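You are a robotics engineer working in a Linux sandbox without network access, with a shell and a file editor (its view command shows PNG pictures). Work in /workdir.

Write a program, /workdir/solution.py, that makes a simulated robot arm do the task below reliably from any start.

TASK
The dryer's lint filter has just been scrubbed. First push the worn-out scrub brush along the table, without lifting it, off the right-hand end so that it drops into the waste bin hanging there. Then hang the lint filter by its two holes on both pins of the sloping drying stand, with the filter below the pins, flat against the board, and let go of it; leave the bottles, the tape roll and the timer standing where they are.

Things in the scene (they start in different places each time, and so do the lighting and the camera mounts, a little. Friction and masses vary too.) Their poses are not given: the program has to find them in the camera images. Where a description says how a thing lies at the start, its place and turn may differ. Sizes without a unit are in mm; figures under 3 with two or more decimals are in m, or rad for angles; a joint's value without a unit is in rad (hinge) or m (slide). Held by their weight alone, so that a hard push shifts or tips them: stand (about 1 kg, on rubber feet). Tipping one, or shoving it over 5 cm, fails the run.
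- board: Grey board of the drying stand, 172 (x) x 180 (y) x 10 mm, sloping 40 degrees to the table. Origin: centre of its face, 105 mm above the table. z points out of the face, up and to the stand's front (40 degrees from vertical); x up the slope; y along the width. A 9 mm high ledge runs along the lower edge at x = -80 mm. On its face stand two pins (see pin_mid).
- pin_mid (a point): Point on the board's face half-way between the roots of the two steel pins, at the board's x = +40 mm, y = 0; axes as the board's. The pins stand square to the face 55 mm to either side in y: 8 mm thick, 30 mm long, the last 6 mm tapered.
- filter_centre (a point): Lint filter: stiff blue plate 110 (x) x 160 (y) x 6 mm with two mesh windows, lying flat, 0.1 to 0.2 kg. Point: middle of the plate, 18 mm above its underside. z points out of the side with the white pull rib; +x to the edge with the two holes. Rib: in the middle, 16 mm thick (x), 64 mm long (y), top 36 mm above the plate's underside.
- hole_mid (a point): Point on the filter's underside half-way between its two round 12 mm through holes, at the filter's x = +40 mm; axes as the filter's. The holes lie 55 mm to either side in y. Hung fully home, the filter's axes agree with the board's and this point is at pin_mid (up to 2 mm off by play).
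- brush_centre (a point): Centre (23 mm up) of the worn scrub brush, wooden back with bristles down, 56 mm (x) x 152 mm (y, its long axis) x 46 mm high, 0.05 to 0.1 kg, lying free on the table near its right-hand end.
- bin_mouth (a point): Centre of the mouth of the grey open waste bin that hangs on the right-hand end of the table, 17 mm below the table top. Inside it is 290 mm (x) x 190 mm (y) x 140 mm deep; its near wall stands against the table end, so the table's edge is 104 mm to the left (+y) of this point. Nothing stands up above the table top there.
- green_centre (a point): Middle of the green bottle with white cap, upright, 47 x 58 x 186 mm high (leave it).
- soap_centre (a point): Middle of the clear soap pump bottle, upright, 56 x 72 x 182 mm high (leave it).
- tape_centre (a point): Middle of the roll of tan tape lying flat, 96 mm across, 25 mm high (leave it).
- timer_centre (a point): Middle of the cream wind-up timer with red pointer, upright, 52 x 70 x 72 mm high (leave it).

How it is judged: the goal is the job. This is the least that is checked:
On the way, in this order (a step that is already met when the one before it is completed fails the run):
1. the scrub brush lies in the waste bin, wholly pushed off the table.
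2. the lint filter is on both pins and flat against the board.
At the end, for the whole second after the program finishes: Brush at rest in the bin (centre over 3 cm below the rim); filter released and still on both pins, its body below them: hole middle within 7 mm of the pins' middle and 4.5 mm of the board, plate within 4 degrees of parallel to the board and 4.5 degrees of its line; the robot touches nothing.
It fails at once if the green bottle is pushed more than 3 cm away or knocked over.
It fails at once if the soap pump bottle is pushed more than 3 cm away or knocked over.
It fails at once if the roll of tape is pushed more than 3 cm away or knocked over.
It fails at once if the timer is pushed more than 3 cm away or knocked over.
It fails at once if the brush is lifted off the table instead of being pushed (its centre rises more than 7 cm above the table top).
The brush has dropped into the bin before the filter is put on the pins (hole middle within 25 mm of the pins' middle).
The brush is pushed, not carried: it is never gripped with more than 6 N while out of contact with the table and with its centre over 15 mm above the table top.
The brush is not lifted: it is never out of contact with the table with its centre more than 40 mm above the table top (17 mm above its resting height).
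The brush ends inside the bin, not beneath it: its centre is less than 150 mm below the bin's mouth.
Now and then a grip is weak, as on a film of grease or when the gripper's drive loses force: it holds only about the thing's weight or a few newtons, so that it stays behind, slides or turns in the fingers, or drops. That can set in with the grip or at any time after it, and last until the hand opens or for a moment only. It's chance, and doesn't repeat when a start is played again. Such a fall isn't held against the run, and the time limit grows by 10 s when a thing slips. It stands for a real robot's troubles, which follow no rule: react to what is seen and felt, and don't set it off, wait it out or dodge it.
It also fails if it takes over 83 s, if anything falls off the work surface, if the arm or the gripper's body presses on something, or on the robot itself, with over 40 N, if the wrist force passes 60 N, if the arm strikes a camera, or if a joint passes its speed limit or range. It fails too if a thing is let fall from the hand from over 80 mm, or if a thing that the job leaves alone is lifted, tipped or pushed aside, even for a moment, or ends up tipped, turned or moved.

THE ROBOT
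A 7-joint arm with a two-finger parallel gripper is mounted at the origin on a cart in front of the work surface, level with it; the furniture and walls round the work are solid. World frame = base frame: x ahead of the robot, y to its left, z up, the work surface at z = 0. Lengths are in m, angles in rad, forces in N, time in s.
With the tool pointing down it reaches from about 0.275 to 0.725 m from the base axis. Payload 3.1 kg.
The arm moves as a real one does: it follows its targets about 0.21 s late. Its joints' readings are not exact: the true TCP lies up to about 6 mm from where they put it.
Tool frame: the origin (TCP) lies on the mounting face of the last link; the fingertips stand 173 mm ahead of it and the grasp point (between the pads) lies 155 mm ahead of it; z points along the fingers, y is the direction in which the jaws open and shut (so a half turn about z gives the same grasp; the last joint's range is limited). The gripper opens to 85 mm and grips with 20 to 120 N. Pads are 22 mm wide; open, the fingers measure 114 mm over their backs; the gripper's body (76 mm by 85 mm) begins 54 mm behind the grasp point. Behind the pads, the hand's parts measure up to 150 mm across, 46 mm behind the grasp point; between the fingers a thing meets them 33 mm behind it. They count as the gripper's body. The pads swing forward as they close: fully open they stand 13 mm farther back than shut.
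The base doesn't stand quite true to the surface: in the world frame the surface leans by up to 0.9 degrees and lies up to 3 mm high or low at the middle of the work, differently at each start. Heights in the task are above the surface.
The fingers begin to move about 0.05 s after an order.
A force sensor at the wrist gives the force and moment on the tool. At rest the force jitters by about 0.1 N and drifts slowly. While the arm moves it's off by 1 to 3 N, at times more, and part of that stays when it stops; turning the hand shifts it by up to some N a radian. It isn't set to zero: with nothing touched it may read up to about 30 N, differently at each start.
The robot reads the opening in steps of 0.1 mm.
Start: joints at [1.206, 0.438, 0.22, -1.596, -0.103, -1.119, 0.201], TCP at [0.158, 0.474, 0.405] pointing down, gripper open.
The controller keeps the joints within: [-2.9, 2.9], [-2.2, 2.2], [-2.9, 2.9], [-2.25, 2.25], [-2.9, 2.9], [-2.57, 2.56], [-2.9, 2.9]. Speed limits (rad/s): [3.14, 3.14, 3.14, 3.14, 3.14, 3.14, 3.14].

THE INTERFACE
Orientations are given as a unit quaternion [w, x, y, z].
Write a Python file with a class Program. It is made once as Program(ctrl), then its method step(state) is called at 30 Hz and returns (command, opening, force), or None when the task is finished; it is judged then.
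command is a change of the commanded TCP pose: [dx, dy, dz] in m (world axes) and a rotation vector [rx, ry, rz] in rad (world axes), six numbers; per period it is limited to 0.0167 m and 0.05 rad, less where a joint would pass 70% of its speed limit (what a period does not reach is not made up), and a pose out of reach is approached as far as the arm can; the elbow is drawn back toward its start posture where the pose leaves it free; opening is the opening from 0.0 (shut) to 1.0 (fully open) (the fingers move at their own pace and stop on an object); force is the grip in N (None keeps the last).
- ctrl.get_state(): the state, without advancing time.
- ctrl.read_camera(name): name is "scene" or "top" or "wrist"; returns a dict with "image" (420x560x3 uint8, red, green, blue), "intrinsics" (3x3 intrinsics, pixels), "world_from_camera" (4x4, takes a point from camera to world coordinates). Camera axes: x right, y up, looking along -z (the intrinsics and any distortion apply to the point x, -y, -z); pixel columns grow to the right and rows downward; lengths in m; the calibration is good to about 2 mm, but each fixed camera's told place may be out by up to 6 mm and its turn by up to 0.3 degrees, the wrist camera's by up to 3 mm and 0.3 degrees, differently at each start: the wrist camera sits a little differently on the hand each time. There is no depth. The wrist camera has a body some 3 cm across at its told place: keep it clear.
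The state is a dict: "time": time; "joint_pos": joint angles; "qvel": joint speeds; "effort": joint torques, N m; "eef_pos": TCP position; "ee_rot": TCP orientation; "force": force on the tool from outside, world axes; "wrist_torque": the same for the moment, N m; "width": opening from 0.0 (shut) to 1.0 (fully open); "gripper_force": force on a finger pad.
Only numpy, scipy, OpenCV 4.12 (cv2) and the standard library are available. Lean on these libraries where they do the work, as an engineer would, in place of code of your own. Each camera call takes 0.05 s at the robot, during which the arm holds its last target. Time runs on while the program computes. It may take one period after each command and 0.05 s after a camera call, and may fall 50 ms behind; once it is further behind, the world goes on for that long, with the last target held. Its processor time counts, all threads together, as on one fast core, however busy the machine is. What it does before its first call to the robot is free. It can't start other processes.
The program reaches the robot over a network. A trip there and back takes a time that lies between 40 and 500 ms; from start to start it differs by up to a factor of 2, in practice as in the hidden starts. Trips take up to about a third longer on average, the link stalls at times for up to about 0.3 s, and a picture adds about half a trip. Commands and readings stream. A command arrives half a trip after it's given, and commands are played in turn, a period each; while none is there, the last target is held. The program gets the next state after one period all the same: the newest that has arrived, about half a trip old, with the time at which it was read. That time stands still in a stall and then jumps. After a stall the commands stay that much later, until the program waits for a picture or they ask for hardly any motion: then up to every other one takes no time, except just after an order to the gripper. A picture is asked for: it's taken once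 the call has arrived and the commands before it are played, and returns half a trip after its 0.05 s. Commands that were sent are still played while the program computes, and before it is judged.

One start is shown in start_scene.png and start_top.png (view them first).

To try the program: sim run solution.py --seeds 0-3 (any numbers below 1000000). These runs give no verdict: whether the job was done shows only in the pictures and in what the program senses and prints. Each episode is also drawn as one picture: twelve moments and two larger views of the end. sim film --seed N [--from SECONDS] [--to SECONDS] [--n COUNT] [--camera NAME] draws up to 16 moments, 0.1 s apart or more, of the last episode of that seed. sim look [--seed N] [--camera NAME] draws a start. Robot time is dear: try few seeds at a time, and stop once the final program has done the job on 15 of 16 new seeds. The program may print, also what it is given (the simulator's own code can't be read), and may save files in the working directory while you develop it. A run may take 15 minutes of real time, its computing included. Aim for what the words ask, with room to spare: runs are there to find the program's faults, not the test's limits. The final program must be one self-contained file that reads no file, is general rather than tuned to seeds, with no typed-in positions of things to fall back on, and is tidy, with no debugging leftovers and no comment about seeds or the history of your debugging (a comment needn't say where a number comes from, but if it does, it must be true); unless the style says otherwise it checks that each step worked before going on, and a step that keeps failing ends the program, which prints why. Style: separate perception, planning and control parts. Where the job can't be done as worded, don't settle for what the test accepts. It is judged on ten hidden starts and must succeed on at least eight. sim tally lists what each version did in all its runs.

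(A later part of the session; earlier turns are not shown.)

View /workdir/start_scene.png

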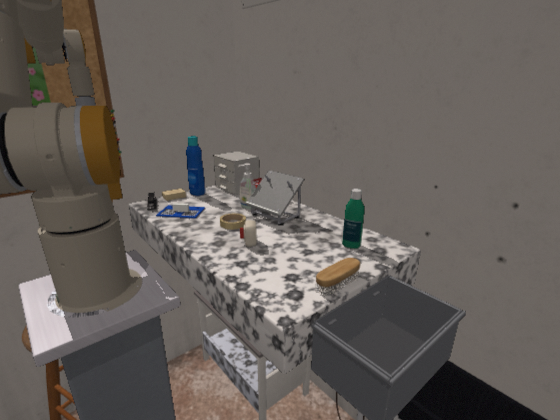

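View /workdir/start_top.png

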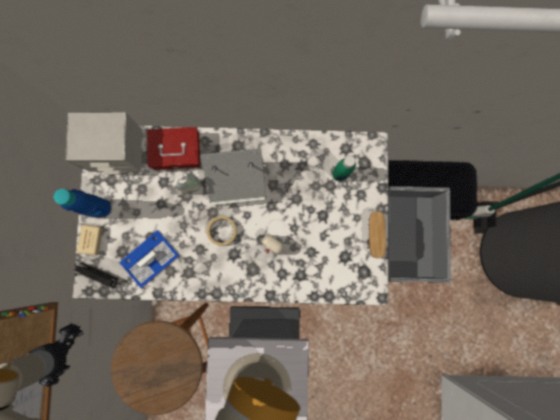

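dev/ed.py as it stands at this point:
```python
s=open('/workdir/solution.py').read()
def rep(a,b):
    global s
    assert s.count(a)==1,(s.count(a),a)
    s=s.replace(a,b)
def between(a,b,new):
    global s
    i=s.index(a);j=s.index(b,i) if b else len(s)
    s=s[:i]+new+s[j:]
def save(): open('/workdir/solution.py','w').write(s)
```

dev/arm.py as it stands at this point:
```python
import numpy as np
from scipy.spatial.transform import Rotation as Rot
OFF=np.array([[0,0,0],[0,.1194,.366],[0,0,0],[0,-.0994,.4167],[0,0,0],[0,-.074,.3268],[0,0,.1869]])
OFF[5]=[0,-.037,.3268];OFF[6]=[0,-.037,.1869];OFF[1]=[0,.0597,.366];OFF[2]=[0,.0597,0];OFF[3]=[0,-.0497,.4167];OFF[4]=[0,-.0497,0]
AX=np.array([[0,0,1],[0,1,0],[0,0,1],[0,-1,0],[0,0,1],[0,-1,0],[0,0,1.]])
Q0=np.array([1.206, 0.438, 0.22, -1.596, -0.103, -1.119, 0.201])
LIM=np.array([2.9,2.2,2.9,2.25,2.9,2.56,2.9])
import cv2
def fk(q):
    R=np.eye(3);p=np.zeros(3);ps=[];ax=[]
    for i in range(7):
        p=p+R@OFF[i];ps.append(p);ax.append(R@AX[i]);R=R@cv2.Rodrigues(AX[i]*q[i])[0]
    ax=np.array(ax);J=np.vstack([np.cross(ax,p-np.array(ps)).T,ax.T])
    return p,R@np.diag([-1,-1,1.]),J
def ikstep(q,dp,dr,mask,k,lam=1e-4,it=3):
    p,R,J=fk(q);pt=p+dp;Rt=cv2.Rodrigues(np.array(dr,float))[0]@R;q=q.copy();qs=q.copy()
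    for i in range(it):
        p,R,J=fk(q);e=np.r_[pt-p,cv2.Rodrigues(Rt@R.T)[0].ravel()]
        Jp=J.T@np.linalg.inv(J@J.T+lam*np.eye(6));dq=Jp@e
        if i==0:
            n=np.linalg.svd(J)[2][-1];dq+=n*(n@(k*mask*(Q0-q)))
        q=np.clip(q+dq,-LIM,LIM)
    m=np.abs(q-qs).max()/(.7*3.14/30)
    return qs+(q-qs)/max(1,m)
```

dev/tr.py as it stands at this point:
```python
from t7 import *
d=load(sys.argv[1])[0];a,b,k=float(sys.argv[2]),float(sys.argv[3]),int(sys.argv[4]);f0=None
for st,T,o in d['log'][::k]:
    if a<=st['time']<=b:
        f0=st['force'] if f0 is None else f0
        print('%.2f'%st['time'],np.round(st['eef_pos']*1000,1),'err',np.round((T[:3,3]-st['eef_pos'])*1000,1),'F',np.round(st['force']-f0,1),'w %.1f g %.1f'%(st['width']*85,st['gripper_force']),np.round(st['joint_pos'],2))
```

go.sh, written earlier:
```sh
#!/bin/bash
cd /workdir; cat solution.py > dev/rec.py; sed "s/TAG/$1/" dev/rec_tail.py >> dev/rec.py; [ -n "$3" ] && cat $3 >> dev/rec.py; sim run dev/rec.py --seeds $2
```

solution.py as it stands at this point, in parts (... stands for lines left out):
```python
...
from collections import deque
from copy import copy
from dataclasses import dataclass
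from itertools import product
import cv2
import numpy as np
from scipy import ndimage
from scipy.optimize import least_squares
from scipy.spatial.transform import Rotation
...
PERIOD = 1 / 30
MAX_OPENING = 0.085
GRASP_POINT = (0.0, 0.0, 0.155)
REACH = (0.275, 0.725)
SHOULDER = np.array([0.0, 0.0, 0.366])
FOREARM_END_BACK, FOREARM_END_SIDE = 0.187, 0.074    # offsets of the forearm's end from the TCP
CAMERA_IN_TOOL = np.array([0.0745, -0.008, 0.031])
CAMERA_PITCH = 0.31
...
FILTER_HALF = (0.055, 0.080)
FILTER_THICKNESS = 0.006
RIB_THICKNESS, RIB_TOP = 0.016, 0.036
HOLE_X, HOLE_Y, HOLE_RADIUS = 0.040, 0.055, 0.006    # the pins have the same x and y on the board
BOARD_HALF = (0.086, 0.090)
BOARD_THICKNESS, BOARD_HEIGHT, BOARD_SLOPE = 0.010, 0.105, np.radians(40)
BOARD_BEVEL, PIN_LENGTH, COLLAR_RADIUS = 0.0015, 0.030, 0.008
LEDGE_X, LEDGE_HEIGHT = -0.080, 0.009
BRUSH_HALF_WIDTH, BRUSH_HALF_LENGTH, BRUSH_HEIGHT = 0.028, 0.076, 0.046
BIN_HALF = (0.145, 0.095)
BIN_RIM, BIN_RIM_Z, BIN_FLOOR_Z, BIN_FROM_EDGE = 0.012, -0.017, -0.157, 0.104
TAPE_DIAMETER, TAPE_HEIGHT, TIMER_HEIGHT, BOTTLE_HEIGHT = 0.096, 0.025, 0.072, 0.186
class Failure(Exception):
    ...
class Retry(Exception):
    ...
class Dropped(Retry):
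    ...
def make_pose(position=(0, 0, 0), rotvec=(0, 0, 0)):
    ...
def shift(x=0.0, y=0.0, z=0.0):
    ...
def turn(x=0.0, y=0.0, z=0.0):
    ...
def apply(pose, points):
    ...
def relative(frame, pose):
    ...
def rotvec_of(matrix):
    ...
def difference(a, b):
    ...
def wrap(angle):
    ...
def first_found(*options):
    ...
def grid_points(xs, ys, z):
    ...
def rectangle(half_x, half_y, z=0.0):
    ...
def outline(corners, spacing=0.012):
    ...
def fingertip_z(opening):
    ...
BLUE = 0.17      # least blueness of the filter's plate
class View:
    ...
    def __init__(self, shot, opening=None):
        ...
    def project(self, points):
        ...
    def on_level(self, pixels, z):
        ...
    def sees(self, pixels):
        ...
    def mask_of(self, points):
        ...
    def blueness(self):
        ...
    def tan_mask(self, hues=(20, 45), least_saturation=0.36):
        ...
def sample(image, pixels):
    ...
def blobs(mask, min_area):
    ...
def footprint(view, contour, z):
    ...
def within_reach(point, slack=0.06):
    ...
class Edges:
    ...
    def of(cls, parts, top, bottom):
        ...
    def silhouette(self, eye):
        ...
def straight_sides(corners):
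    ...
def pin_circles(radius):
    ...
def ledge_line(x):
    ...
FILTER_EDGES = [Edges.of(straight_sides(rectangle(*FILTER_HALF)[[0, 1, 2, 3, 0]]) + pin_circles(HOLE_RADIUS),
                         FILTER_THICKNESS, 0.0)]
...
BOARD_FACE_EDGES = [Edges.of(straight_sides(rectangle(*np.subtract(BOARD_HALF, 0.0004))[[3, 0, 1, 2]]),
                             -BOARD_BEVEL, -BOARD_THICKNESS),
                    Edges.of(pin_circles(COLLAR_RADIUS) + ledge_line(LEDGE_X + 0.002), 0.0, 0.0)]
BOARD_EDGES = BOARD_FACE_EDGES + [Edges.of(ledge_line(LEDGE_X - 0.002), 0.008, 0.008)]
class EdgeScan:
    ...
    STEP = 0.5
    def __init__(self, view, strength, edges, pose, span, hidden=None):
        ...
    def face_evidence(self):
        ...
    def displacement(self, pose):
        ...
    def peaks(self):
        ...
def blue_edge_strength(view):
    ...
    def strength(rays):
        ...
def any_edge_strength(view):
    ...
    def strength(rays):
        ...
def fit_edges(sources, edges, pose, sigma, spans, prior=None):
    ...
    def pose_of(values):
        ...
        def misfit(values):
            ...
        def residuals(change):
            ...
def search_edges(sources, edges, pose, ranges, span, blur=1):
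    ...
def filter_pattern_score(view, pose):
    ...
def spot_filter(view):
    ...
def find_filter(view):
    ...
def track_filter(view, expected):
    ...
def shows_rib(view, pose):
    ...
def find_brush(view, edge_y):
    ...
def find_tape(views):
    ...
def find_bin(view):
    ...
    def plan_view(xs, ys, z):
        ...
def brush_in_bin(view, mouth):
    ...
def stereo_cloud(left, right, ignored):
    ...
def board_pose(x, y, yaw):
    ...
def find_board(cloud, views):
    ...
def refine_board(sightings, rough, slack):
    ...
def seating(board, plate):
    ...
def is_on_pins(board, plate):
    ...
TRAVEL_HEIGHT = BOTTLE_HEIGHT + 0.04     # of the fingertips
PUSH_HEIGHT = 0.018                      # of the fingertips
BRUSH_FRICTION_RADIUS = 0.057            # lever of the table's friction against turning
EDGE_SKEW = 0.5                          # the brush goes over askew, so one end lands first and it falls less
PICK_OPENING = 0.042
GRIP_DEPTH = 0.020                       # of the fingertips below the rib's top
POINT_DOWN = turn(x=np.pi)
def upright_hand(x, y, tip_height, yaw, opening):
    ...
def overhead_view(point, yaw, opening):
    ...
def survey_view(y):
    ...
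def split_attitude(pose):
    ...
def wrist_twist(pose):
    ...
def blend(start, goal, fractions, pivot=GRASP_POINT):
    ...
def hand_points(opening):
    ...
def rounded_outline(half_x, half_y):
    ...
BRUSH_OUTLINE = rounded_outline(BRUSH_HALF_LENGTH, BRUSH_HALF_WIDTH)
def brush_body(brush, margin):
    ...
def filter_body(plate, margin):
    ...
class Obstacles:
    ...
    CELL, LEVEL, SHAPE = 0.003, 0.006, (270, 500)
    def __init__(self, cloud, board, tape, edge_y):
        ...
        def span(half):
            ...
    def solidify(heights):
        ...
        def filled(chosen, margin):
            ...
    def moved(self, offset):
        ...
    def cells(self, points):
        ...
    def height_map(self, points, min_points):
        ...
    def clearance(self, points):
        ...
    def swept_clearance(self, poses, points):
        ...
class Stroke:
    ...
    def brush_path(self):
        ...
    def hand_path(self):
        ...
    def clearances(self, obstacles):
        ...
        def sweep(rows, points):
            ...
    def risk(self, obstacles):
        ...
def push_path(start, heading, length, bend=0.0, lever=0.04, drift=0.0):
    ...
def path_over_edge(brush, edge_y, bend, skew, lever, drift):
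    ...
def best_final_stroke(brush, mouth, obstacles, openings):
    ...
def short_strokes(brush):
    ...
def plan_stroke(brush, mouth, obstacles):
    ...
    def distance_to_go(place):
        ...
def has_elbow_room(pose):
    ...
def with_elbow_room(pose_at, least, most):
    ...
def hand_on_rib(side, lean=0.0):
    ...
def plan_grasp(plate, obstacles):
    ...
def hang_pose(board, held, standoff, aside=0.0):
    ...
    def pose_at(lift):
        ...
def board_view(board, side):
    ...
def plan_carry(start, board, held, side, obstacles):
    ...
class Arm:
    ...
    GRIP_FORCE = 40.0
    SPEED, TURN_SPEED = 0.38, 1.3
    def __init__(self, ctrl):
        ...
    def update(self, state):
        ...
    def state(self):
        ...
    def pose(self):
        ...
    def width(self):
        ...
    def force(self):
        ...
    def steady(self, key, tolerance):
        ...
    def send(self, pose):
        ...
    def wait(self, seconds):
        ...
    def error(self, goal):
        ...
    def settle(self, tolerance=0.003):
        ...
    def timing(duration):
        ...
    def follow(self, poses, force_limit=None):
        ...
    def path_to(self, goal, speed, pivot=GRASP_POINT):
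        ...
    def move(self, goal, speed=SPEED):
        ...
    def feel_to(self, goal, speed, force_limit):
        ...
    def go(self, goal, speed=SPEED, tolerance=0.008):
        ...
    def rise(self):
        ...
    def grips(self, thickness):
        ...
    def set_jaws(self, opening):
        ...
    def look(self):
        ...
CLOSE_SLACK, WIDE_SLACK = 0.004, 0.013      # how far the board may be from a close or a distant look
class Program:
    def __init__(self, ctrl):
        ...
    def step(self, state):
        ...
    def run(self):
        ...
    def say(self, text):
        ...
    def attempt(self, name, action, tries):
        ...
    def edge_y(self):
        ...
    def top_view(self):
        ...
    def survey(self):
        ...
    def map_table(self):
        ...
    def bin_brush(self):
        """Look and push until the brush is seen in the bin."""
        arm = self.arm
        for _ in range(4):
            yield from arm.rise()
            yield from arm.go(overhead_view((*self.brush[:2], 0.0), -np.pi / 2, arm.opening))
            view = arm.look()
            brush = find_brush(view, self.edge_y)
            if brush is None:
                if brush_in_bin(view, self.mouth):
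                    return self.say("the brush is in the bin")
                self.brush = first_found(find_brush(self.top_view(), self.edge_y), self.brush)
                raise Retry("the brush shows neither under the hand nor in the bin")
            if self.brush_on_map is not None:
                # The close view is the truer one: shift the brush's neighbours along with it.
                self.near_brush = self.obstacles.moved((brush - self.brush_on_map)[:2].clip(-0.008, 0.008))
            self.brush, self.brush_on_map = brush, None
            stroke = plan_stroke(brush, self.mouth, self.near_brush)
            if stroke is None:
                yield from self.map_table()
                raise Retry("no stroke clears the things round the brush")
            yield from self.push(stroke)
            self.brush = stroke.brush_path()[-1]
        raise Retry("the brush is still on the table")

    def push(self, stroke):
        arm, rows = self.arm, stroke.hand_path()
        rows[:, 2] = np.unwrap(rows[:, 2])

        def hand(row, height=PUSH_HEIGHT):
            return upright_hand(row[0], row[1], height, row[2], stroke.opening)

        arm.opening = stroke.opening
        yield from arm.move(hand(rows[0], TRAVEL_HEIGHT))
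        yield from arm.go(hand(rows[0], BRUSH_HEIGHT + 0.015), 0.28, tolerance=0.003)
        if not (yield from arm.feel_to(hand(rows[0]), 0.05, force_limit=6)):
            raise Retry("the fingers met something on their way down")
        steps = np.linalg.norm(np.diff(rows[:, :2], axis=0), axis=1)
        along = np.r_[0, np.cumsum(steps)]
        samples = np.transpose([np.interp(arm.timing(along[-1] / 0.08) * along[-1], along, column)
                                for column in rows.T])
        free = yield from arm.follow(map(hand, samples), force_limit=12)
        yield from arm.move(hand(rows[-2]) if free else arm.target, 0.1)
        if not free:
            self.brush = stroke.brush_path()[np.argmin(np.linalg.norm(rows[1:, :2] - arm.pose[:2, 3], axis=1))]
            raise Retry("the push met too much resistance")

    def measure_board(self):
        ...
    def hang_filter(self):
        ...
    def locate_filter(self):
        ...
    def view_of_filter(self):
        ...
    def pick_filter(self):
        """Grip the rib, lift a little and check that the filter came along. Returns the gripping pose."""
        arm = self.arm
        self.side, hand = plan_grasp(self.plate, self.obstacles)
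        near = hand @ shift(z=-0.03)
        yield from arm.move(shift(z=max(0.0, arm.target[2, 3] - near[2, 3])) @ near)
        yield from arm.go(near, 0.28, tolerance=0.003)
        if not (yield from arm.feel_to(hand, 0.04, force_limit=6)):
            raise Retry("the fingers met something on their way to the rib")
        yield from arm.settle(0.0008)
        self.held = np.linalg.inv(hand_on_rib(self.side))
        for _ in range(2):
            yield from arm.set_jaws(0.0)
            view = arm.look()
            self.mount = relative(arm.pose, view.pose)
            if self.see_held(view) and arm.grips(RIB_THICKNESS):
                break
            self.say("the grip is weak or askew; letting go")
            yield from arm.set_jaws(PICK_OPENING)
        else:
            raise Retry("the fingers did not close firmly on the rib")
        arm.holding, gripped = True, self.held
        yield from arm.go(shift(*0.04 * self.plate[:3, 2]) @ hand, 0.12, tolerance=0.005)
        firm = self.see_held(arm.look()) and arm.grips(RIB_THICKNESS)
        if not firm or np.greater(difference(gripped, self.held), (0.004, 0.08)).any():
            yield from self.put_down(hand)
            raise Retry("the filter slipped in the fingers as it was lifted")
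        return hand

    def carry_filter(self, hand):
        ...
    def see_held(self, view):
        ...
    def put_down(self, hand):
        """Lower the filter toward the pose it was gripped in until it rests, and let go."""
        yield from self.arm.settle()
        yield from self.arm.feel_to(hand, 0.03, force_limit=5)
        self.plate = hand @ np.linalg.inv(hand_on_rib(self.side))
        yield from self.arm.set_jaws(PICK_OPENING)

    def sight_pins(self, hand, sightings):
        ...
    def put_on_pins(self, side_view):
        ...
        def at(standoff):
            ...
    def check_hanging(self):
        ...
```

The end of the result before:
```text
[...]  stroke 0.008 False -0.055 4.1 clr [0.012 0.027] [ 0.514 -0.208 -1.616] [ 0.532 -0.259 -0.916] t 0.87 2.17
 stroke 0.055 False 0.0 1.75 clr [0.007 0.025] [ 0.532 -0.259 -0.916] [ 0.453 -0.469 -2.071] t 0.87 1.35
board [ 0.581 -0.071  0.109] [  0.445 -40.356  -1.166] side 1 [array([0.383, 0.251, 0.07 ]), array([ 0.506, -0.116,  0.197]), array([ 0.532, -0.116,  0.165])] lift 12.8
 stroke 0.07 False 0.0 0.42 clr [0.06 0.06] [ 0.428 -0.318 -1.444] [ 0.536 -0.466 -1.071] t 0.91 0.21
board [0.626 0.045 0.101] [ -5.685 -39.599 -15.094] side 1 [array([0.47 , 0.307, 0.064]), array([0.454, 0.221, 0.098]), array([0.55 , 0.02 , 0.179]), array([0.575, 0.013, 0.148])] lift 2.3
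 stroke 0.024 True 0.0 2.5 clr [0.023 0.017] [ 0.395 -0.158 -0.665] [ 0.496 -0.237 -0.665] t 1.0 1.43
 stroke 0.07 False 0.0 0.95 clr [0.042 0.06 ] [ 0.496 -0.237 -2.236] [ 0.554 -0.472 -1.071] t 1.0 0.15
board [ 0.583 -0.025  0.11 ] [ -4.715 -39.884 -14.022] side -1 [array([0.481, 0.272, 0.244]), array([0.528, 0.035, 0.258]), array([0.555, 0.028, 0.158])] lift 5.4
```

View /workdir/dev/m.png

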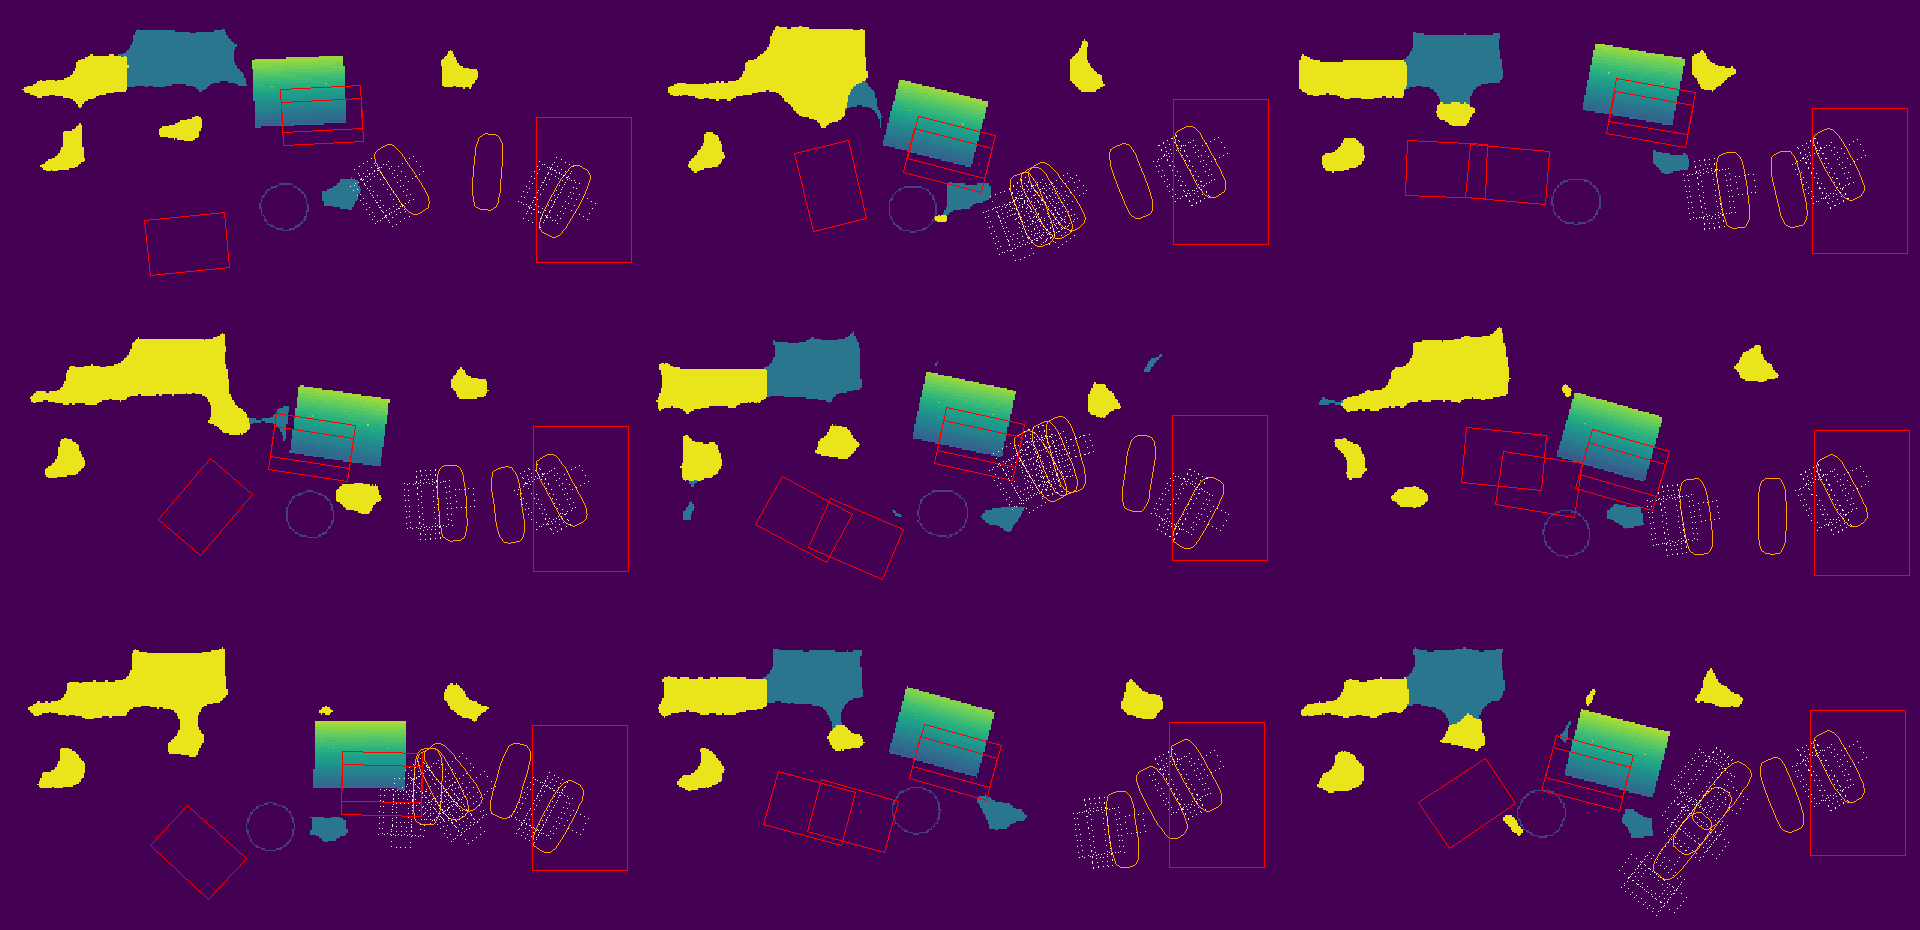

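```bash
cd /workdir/dev && export OMP_NUM_THREADS=1 OPENBLAS_NUM_THREADS=1; (for i in 1 2 3; do python3 t15.py $i 80 > o$i & done; wait; tail -n 12 o1 o2 o3); cd ..; dev/go.sh p2 7 dev/pushonly.py; sim tally | tail -2;  dev/go.sh p2 11 dev/pushonly.py; sim tally | tail -2
```

```text
==> o1 <==
(np.True_, 2, np.float32(0.0042), np.float64(0.023137462371717526), 4.149347091999999)
(np.True_, 2, np.float32(0.0042), np.float64(0.03183140988771321), 1.6482702490000065)
1.0 [ 0 42 38] [0.008 0.012 0.017] 7.832615641000004

==> o2 <==
(np.True_, 2, np.float32(0.003), np.float64(0.02136054817071572), 4.375821756999983)
(np.True_, 3, np.float32(0.0065907), np.float64(0.021320419021809905), 3.1516975689999924)
(np.False_, 0, 1, np.float64(0.031000676199800438), 2.0951052149999896)
0.9875 [ 1 43 35  1] [0.006 0.012 0.018] 7.745323573999997

==> o3 <==
(np.False_, 1, np.float32(0.0125907), np.float64(0.022965579645233436), 3.3374328640000073)
(np.True_, 3, np.float32(0.012), np.float64(0.023229461622532147), 4.5894317030000025)
(np.False_, 0, 1, np.float64(0.032123019256269564), 1.403748649999983)
(np.True_, 2, np.float32(0.003), np.float64(0.021176190624159576), 3.1542547649999904)
0.975 [ 1 37 41  1] [0.008 0.013 0.018] 7.03342126900003
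seed 7: ran (20.07 s, 0.38 s of it while the program computed)
  peaks (forces smoothed over 0.04 s; joint_speed as a share of its limit): {'wrist_N': 2.0, 'joint_speed': 0.42}
  printed:
    [ 18.6 s] the brush is in the bin
    /workdir/data/p2_221413392.pkl
seed 7 drawn, picture: /workdir/pics/film_44_7.png
1 run
version 13, dev/rec.py: 1 runs, on seeds 7; peak wrist force 2 N, highest fall 55 mm, largest shift of a thing to be left alone 0 mm
The program as it stands hasn't run.
seed 11: ran (22.03 s, 0.39 s of it while the program computed)
  peaks (forces smoothed over 0.04 s; joint_speed as a share of its limit): {'wrist_N': 2.01, 'joint_speed': 0.42}
  printed:
    [ 20.5 s] the brush is in the bin
    /workdir/data/p2_221501753.pkl
seed 11 drawn, picture: /workdir/pics/film_45_11.png
1 run
version 13, dev/rec.py: 2 runs, on seeds 7,11; peak wrist force 2 N, highest fall 55 mm, largest shift of a thing to be left alone 0 mm
The program as it stands hasn't run.
```

```bash
cd /workdir && python3 - <<'E'
import re,ast,collections
s=open('solution.py').read(); t=ast.parse(s)
words=collections.Counter(re.findall(r'[A-Za-z_]\w*',s))
defs=set()
for n in ast.walk(t):
    if isinstance(n,(ast.FunctionDef,ast.ClassDef)): defs.add(n.name)
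    elif isinstance(n,ast.Name) and isinstance(n.ctx,ast.Store): defs.add(n.id)
    elif isinstance(n,ast.Attribute) and isinstance(n.ctx,ast.Store): defs.add(n.attr)
    elif isinstance(n,ast.alias): defs.add(n.name)
print([d for d in defs if words[d]<2])
for f in ast.walk(t):
    if isinstance(f,ast.FunctionDef):
        loads={n.id for n in ast.walk(f) if isinstance(n,ast.Name) and isinstance(n.ctx,ast.Load)}
        st={n.id for n in ast.walk(f) if isinstance(n,ast.Name) and isinstance(n.ctx,ast.Store)}|{a.arg for a in f.args.args}
        u=st-loads-{'_','self'}
        if u: print(f.name,u)
print([(i+1,len(l)) for i,l in enumerate(s.split('\n')) if len(l)>120])
E
grep -n '#' solution.py | grep -v '# ---'; grep -n -i 'seed\|debug\|open(' solution.py
```

View /workdir/pics/film_44_7.png

```text
['numpy']
[]
20:# Robot
26:FOREARM_END_BACK, FOREARM_END_SIDE = 0.187, 0.074    # offsets of the forearm's end from the TCP
30:# Things
34:HOLE_X, HOLE_Y, HOLE_RADIUS = 0.040, 0.055, 0.006    # the pins have the same x and y on the board
58:# Geometry
124:# Perception
127:BLUE = 0.17      # least blueness of the filter's plate
237:# The bevel's outermost 0.4 mm are too dark to tell from the background.
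287:    # The linear channel places the edge without bias; the normalised one ignores shadows.
558:# Planning
561:TRAVEL_HEIGHT = BOTTLE_HEIGHT + 0.04     # of the fingertips
562:PUSH_HEIGHT = 0.018                      # of the fingertips
563:BRUSH_FRICTION_RADIUS = 0.057            # lever of the table's friction against turning
564:EDGE_SKEW = 0.5                          # the brush goes over askew, so one end lands first and it falls less
566:GRIP_DEPTH = 0.020                       # of the fingertips below the rib's top
671:        # Block matching widens things along the baseline by about a cell; a bottle's far side is unseen.
702:    path: np.ndarray        # rows of brush x, y and push heading
705:    offset: float = 0.0     # of the hand to the left of the brush's centre
886:# Control
1025:# The job
1028:CLOSE_SLACK, WIDE_SLACK = 0.004, 0.013      # how far the board may be from a close or a distant look
1038:        self.side = 1           # the end of the filter that the camera is over
1039:        self.board_side = 1     # the same for the last clear look at the board
1040:        self.held = None        # the filter's pose in the tool frame
1041:        self.mount = None       # the wrist camera's pose in the tool frame
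1116:                # The close view is the truer one: shift the brush's neighbours along with it.
1267:        # Turning the hand round reverses the camera's mounting error, and with it the board's.
```

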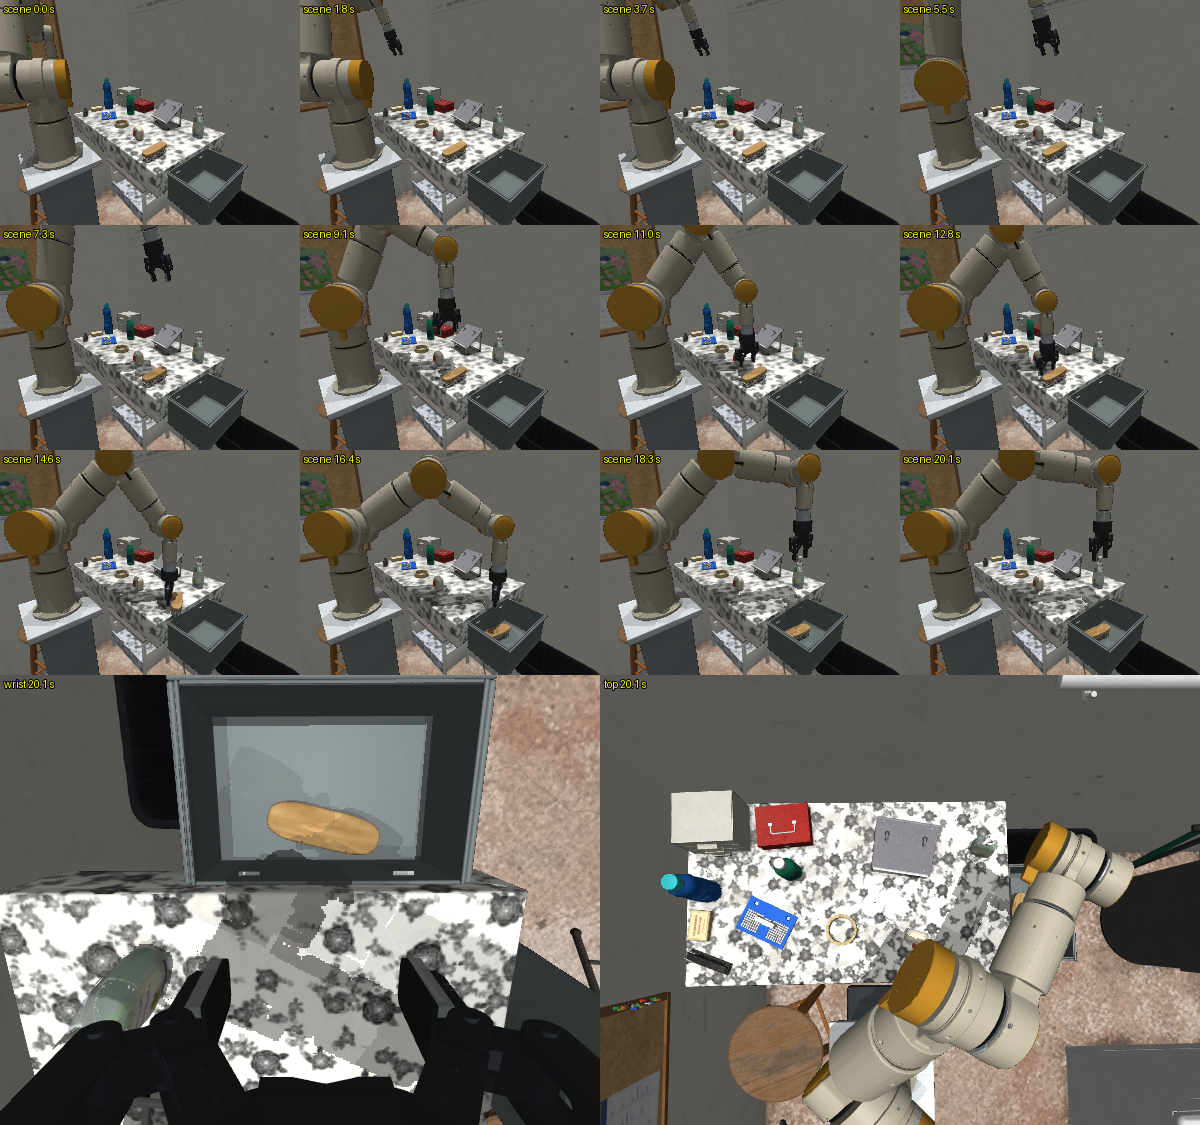

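```bash
cd /workdir/dev && cat kin.py | head -60; python3 - <<'E'
import pickle,glob,numpy as np
for f in sorted(glob.glob('../data/[rp][1-5]_*')):
    d=pickle.load(open(f,'rb')); L=[l[0] for l in d['log']]
    P=np.array([s['eef_pos'] for s in L]);Q=np.array([s['joint_pos'] for s in L]);r=np.hypot(P[:,0],P[:,1]);i=Q[:,3].argmax()
    print(f[8:],d['mouth'].round(3),'q4max %.2f'%Q[i,3],P[i].round(3),'r %.3f'%r[i])
E
```

```text
import pickle,glob,numpy as np
from scipy.spatial.transform import Rotation as Rot
from scipy.optimize import least_squares
L=sum([pickle.load(open(f,'rb'))['log'] for f in glob.glob('data/e1_*')],[])[::5]
Q=np.array([l[0]['joint_pos'] for l in L]);P=np.array([l[0]['eef_pos'] for l in L]);R=Rot.from_quat([l[0]['ee_rot'] for l in L],scalar_first=True)
def fk(q,d,sg):
    R=np.eye(3);p=np.zeros(3)
    for i,ax in enumerate('zyzyzyz'):
        p=p+R@np.array([d[7+i],d[14+i],d[i]]); R=R@Rot.from_euler(ax,sg[i]*q[i]).as_matrix()
    return p,R
sg=[1,1,1,-1,1,-1,1]
for k in (0,30,60): 
    p,r=fk(Q[k],np.zeros(21),sg); print(np.round(r.T@R[k].as_matrix(),3))
def res(d): return np.r_[np.concatenate([fk(q,d,sg)[0]-p for q,p in zip(Q,P)]),1e-4*d[7:],1e-4*d[[0,2,4]]]
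s=least_squares(res,np.zeros(21)); print(np.round(s.x.reshape(3,7),4),np.abs(s.fun).max())
p1_220977280.pkl [ 0.511 -0.515 -0.017] q4max -0.74 [ 0.531 -0.445  0.394] r 0.693
p2_221413392.pkl [ 0.483 -0.515 -0.017] q4max -0.92 [ 0.498 -0.439  0.394] r 0.664
p2_221501753.pkl [ 0.461 -0.517 -0.017] q4max -0.99 [ 0.486 -0.436  0.396] r 0.653
r1_218394638.pkl [ 0.467 -0.521 -0.017] q4max -1.03 [ 0.465 -0.453  0.391] r 0.649
r1_218416682.pkl [ 0.503 -0.515 -0.017] q4max -0.89 [ 0.512 -0.44   0.392] r 0.675
r2_218636932.pkl [ 0.491 -0.513 -0.017] q4max -1.30 [0.369 0.304 0.609] r 0.478
r2_218745130.pkl [ 0.483 -0.515 -0.017] q4max -0.97 [ 0.487 -0.447  0.392] r 0.661
r2_218790341.pkl [ 0.511 -0.515 -0.017] q4max -0.73 [ 0.536 -0.442  0.395] r 0.694
r2_218811463.pkl [ 0.511 -0.519 -0.017] q4max -0.79 [ 0.533 -0.442  0.386] r 0.692
r3_219244348.pkl [ 0.485 -0.513 -0.017] q4max -0.95 [ 0.492 -0.446  0.391] r 0.664
r3_219253518.pkl [ 0.469 -0.515 -0.017] q4max -1.01 [ 0.474 -0.45   0.395] r 0.654
r3_219258808.pkl [ 0.491 -0.513 -0.017] q4max -1.01 [ 0.492 -0.434  0.389] r 0.656
r3_219259757.pkl [ 0.461 -0.517 -0.017] q4max -1.07 [ 0.461 -0.447  0.393] r 0.642
r4_219439915.pkl [ 0.501 -0.511 -0.017] q4max -0.53 [0.556 0.169 0.554] r 0.582
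r4_219450218.pkl [ 0.493 -0.511 -0.017] q4max -0.89 [ 0.507 -0.44   0.395] r 0.671
r4_219543352.pkl [ 0.491 -0.513 -0.017] q4max -1.17 [ 0.369 -0.332  0.608] r 0.497
r4_219589873.pkl [ 0.499 -0.523 -0.017] q4max -0.87 [ 0.502 -0.453  0.391] r 0.676
r5_220627068.pkl [ 0.491 -0.513 -0.017] q4max -1.00 [ 0.487 -0.435  0.39 ] r 0.653
r5_220635590.pkl [ 0.497 -0.507 -0.017] q4max -0.87 [ 0.511 -0.44   0.397] r 0.674
r5_220646895.pkl [ 0.521 -0.509 -0.017] q4max -0.84 [ 0.522 -0.441  0.391] r 0.684
```

```bash
cd /workdir/dev && python3 - <<'E'
from ed import *
rep('''            yield from arm.go(overhead_view((*self.brush[:2], 0.0), -np.pi / 2, arm.opening))
''','''            x, y = self.brush[:2] if self.brush[1] > self.edge_y else (self.mouth[0], self.edge_y - 0.07)
            yield from arm.go(overhead_view((x, y, 0.0), -np.pi / 2, arm.opening))
''')
save()
E
cd ..; sim run solution.py --seeds 100-103; sim tally | tail -2
```

```text
seed 100: ran (56.24 s, 0.57 s of it while the program computed)
  peaks (forces smoothed over 0.04 s; joint_speed as a share of its limit): {'wrist_N': 44.51, 'joint_speed': 0.56}
  printed:
    [ 19.8 s] the brush is in the bin
    [ 34.3 s] hang the filter: the filter slipped in the fingers as it was lifted
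    [ 54.9 s] the holes are 2.2 mm off the pins and 0.3 mm above the board; the plate is 0.7 degrees off parallel
    [ 54.9 s] done: the brush is in the bin and the filter hangs on both pins
seed 101: ran (45.28 s, 0.44 s of it while the program computed)
  peaks (forces smoothed over 0.04 s; joint_speed as a share of its limit): {'wrist_N': 7.12, 'joint_speed': 0.43}
  printed:
    [ 18.6 s] the brush is in the bin
    [ 43.9 s] the holes are 2.2 mm off the pins and -0.9 mm above the board; the plate is 0.5 degrees off parallel
    [ 43.9 s] done: the brush is in the bin and the filter hangs on both pins
seed 102: ran (47.48 s, 3.07 s of it while the program computed)
  peaks (forces smoothed over 0.04 s; joint_speed as a share of its limit): {'wrist_N': 8.73, 'joint_speed': 0.43}
  printed:
    [ 22.1 s] the brush is in the bin
    [ 46.1 s] the holes are 2.3 mm off the pins and -0.6 mm above the board; the plate is 1.0 degrees off parallel
    [ 46.1 s] done: the brush is in the bin and the filter hangs on both pins
seed 103: ran (56.73 s, 1.52 s of it while the program computed)
  peaks (forces smoothed over 0.04 s; joint_speed as a share of its limit): {'wrist_N': 7.36, 'joint_speed': 0.41}
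  printed:
    [ 30.6 s] the brush is in the bin
    [ 55.4 s] the holes are 2.2 mm off the pins and -0.3 mm above the board; the plate is 0.7 degrees off parallel
    [ 55.4 s] done: the brush is in the bin and the filter hangs on both pins
seed 100 drawn, picture: /workdir/pics/film_49_100.png
seed 101 drawn, picture: /workdir/pics/film_49_101.png
seed 102 drawn, picture: /workdir/pics/film_49_102.png
seed 103 drawn, picture: /workdir/pics/film_49_103.png
4 run
version 13, dev/rec.py: 2 runs, on seeds 7,11; peak wrist force 2 N, highest fall 55 mm, largest shift of a thing to be left alone 0 mm
version 14, solution.py as it stands: 4 runs, on seeds 100-103; peak wrist force 44 N, highest fall 62 mm, largest shift of a thing to be left alone 0 mm
```

```bash
cd /workdir; sim film --seed 100 --from 28 --to 35.5 --n 16 --camera wrist; sim film --seed 100 --from 28 --to 35.5 --n 16 --camera scene
```

View /workdir/pics/part_6_100.png

```text
picture: /workdir/pics/part_6_100.png
picture: /workdir/pics/part_7_100.png
```

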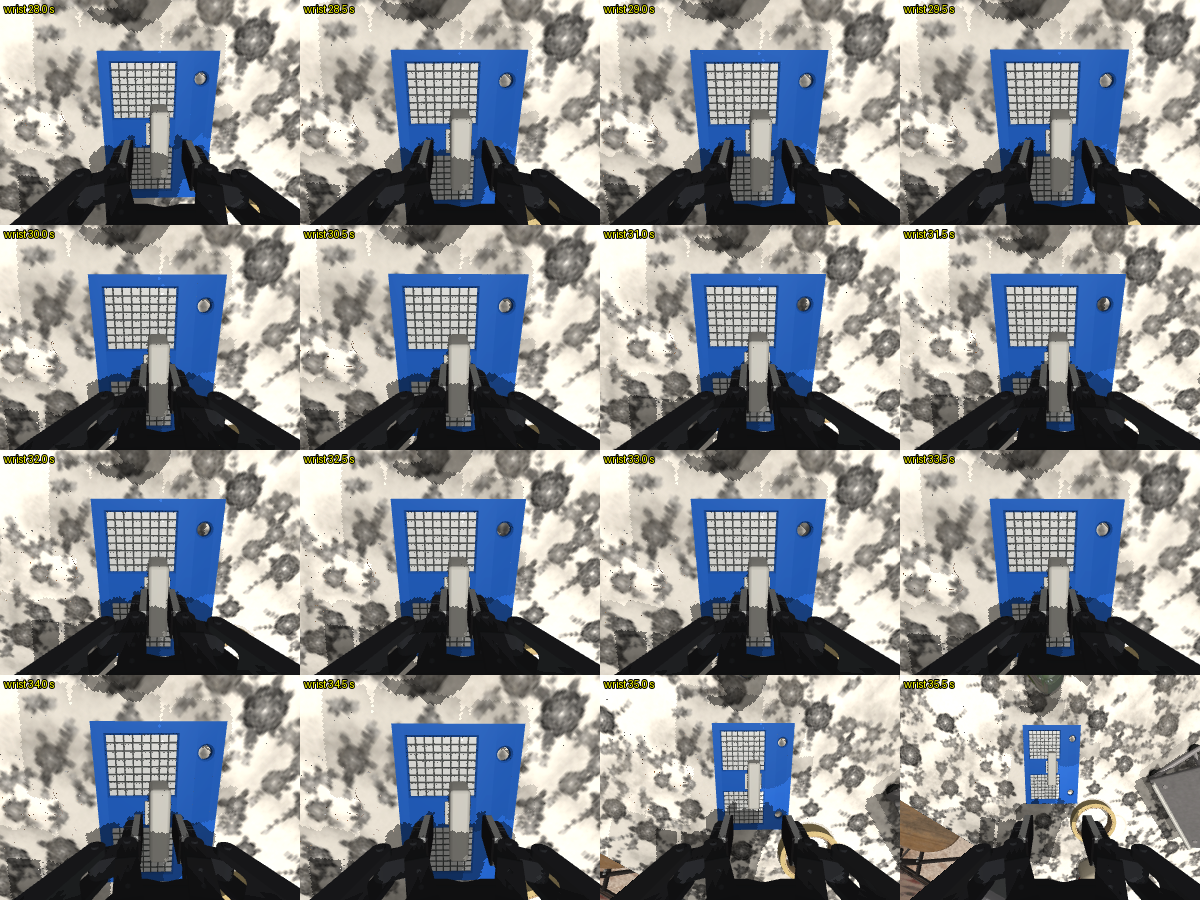

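```bash
cd /workdir/dev && python3 - <<'E'
from ed import *
rep('''        """Lower the filter toward the pose it was gripped in until it rests, and let go."""
        yield from self.arm.settle()
        yield from self.arm.feel_to(hand, 0.03, force_limit=5)
''','''        """Lower the filter until it rests, and let go. It may have slid down and so touch early."""
        yield from self.arm.go(hand @ shift(z=-GRIP_DEPTH), 0.05, tolerance=0.004)
        yield from self.arm.feel_to(hand, 0.008, force_limit=4)
''')
rep('arm.feel_to(hand(rows[0]), 0.05, force_limit=6)','arm.feel_to(hand(rows[0]), 0.025, force_limit=6)')
rep('arm.feel_to(hand, 0.04, force_limit=6)','arm.feel_to(hand, 0.025, force_limit=6)')
save()
E
cd ..; cat > dev/slip.py <<'E'

_Rec=Program
class Program(_Rec):
    """opens the jaws briefly early in the lift, so that the filter ends up lower in the fingers"""
    def pick_filter(s):
        if hasattr(s,'once'): return (yield from super().pick_filter())
        s.once=1
        hand = yield from super().pick_filter()
        yield from s.put_down(shift(z=-0.006)@hand)
        raise Retry("test put-down, table 6 mm early")
E
dev/go.sh s1 100 dev/slip.py; cd dev; python3 tr.py 's1_*' 30 40 6 | cut -c1-110
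```

```text
seed 100: ran (60.46 s, 0.6 s of it while the program computed)
  peaks (forces smoothed over 0.04 s; joint_speed as a share of its limit): {'wrist_N': 31.15, 'joint_speed': 0.56}
  printed:
    [ 20.7 s] the brush is in the bin
    [ 37.4 s] hang the filter: test put-down, table 6 mm early
    [ 58.7 s] the holes are 2.2 mm off the pins and 0.4 mm above the board; the plate is 0.6 degrees off parallel
    [ 58.7 s] done: the brush is in the bin and the filter hangs on both pins
    /workdir/data/s1_222066996.pkl
seed 100 drawn, picture: /workdir/pics/film_50_100.png
1 run
30.05 [519.4 153.7 185.1] err [-0.7  0.2 -0.4] F [0. 0. 0.] w 42.0 g 0.0 [ 0.31  0.87  0.13 -1.61 -0.2  -0.69 
30.26 [519.3 153.7 184.9] err [-0.6  0.2 -0.2] F [ 0.   0.2 -0.2] w 42.0 g 0.0 [ 0.31  0.87  0.14 -1.61 -0.2  
30.47 [519.3 153.6 184.7] err [-0.6  0.2  0. ] F [-0.   0.3 -0.3] w 42.0 g 0.0 [ 0.31  0.87  0.14 -1.61 -0.2  
30.66 [519.2 153.6 184.5] err [-0.5  0.3  0.2] F [ 0.2  0.1 -0.3] w 42.0 g 0.0 [ 0.31  0.87  0.14 -1.61 -0.2  
30.85 [519.1 153.6 184.3] err [ 0.1 -0.   0.2] F [-0.   0.1 -0.3] w 42.0 g 0.0 [ 0.3   0.87  0.14 -1.62 -0.2  
31.06 [519.1 153.6 184.1] err [0.1 0.  0.3] F [ 0.3 -0.2 -0.1] w 20.1 g 1.4 [ 0.3   0.87  0.14 -1.62 -0.2  -0.
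31.51 [519.5 153.5 184.3] err [-0.3  0.1  0.5] F [-0.2 -0.2  8.8] w 15.2 g 41.0 [ 0.3   0.87  0.14 -1.62 -0.21
31.71 [519.5 153.5 184.3] err [-0.5  0.5 14.8] F [-0.3 -0.2  9.5] w 15.2 g 41.2 [ 0.3   0.87  0.14 -1.62 -0.21
31.92 [519.3 153.7 185.1] err [-0.6  1.  34.7] F [-0.   0.1 -2.5] w 15.2 g 38.9 [ 0.3   0.86  0.14 -1.62 -0.21
32.12 [518.8 153.8 202.7] err [-0.1  1.  22. ] F [-0.6  0.4 -1.8] w 15.2 g 39.0 [ 0.3   0.83  0.15 -1.62 -0.2 
32.33 [518.  154.3 219.6] err [0.7 0.6 5.1] F [-0.3  0.1 -1.4] w 15.2 g 39.0 [ 0.3   0.8   0.16 -1.62 -0.2  -0
32.52 [518.4 154.7 223.6] err [0.3 0.2 1. ] F [-0.4 -0.2 -1.9] w 15.2 g 39.0 [ 0.29  0.79  0.16 -1.61 -0.19 -0
32.96 [518.6 154.9 224.9] err [ 0.1 -0.2 -3.6] F [-0.3 -0.1 -1.8] w 15.2 g 39.0 [ 0.29  0.79  0.16 -1.61 -0.19
33.15 [518.6 154.9 224.9] err [  0.1  -0.4 -13.2] F [-0.4  0.1 -1.8] w 15.2 g 39.0 [ 0.29  0.79  0.16 -1.61 -0
33.33 [519.9 155.4 224.2] err [ -1.1  -1.1 -22.1] F [-0.   0.3 -0.4] w 15.2 g 39.0 [ 0.29  0.79  0.16 -1.61 -0
33.55 [520.2 156.  212.1] err [ -1.5  -1.7 -13.4] F [ 0.1  0.6 -2.3] w 15.2 g 39.0 [ 0.29  0.81  0.16 -1.62 -0
33.76 [519.3 153.9 202.3] err [-0.6  0.4 -3.6] F [ 0.2  0.2 -1.6] w 15.2 g 39.0 [ 0.29  0.83  0.16 -1.62 -0.21
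33.93 [519.4 153.4 199.9] err [-0.6  0.9 -1.3] F [-0.4 -0.  -1.9] w 15.2 g 39.0 [ 0.29  0.83  0.16 -1.62 -0.21
34.15 [519.3 153.4 199.4] err [-0.6  0.9 -1.5] F [-0.2 -0.2 -1.5] w 15.2 g 39.0 [ 0.29  0.83  0.16 -1.62 -0.21
34.34 [519.1 153.6 199.1] err [-0.4  0.7 -2.8] F [-0.3 -0.  -1.5] w 15.2 g 39.0 [ 0.29  0.83  0.16 -1.62 -0.21
34.56 [518.9 154.2 197.8] err [-0.2  0.  -3.1] F [-0.2  0.2 -1.4] w 15.2 g 39.0 [ 0.29  0.84  0.16 -1.62 -0.21
34.75 [518.8 154.3 196.3] err [-0.1 -0.1 -3.2] F [-0.5  0.1 -1.3] w 15.2 g 39.0 [ 0.29  0.84  0.16 -1.62 -0.21
34.95 [518.8 154.4 194.8] err [-0.1 -0.3 -3.3] F [-0.3  0.  -1.5] w 15.2 g 39.0 [ 0.29  0.84  0.16 -1.62 -0.21
35.08 [518.8 154.5 193.8] err [-0.1 -0.3 -3.8] F [-0.2 -0.1 -1.6] w 15.2 g 39.0 [ 0.29  0.84  0.16 -1.62 -0.21
35.36 [518.8 154.2 191.8] err [-0.1 -0.1 -3.4] F [-0.3  0.1 -1.2] w 15.2 g 39.0 [ 0.29  0.85  0.16 -1.62 -0.21
35.53 [518.9 154.1 190.6] err [-0.2 -0.  -3.8] F [-0.3  0.2 -1.7] w 15.2 g 39.0 [ 0.29  0.85  0.16 -1.62 -0.22
35.75 [518.9 153.9 189. ] err [-0.2  0.1 -3.7] F [-0.1  0.2 -2. ] w 15.2 g 39.0 [ 0.29  0.85  0.16 -1.62 -0.22
35.95 [518.8 154.3 187.4] err [-0.1 -0.3 -3.7] F [-0.2 -0.1 -1.8] w 15.2 g 39.0 [ 0.3   0.86  0.16 -1.62 -0.22
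36.16 [518.8 154.1 185.7] err [-0.1 -0.2 -3.7] F [-0.6  0.1 -1.6] w 15.2 g 39.0 [ 0.3   0.86  0.16 -1.62 -0.22
36.35 [518.9 153.9 184.6] err [-0.2  0.  -2.4] F [-1.4 -0.2  5.1] w 15.2 g 40.5 [ 0.3   0.86  0.15 -1.62 -0.22
36.55 [519.1 153.9 184.2] err [-0.3  0.1  0.7] F [-6.5  0.9 25.8] w 15.2 g 44.8 [ 0.3   0.86  0.15 -1.62 -0.22
36.75 [519.1 154.  184.2] err [-0.2  0.1  0.7] F [-7.9  0.9 30.1] w 15.2 g 45.5 [ 0.3   0.86  0.15 -1.62 -0.22
36.96 [519.1 154.  184.2] err [-0.2  0.1  0.7] F [-7.7  1.  30.4] w 15.2 g 45.5 [ 0.3   0.86  0.15 -1.62 -0.22
37.12 [518.2 153.6 182.4] err [0.6 0.4 2.5] F [-1.9 -0.6 -1.3] w 27.2 g 0.0 [ 0.3   0.86  0.15 -1.63 -0.22 -0.
37.33 [518.9 153.8 183.3] err [-0.   0.2  1.6] F [-0.5 -0.1 -0. ] w 42.0 g 0.0 [ 0.3   0.86  0.15 -1.63 -0.22 
37.53 [518.8 153.8 184.3] err [ 0.   0.3 17.1] F [-0.5 -0.2 -0.3] w 42.0 g 0.0 [ 0.3   0.86  0.15 -1.63 -0.22 
37.73 [518.7 153.7 185.9] err [ 0.1  0.4 86.3] F [-0.1  0.2 -0.5] w 42.0 g 0.0 [ 0.3   0.86  0.15 -1.63 -0.22 
37.76 [518.5 153.7 186.7] err [  0.3   0.4 160.2] F [-0.   0.5 -1.4] w 42.0 g 0.0 [ 0.3   0.86  0.15 -1.63 -0.
38.15 [518.  155.4 243.5] err [  0.9  -1.3 151.9] F [-0.1  0.3 -0.1] w 42.0 g 0.0 [ 0.29  0.75  0.17 -1.61 -0.
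38.35 [517.1 154.1 278.8] err [ -4.   -5.4 117.9] F [-1.   0.7 -0.7] w 42.0 g 0.0 [ 0.28  0.69  0.19 -1.59 -0.
38.42 [518.  154.2 303.9] err [-30.1 -28.8  92.8] F [-1.3  1.3 -1.4] w 42.0 g 0.0 [ 0.27  0.66  0.2  -1.57 -0.
38.73 [519.  154.5 385.5] err [-31.9 -29.9  11.3] F [-0.5  0.1  1.5] w 42.0 g 0.0 [ 0.25  0.55  0.23 -1.48 -0.
38.92 [510.4 148.5 395. ] err [-23.4 -23.9   1.8] F [ 0.2  0.3 -0.2] w 42.0 g 0.0 [ 0.24  0.52  0.23 -1.5  -0.
39.16 [490.9 129.1 397.9] err [-3.8 -4.5 -1.1] F [-0.4 -0.2 -0.3] w 42.0 g 0.0 [ 0.22  0.47  0.21 -1.57 -0.11 
39.36 [488.  126.  397.1] err [-0.8 -1.2 -0.3] F [-0.7  0.5 -0.3] w 42.0 g 0.0 [ 0.22  0.46  0.21 -1.59 -0.1  
39.81 [487.2 124.3 397.2] err [20.2 21.9 -0.4] F [-0.8  0.3 -0.2] w 42.0 g 0.0 [ 0.22  0.46  0.21 -1.59 -0.1
```

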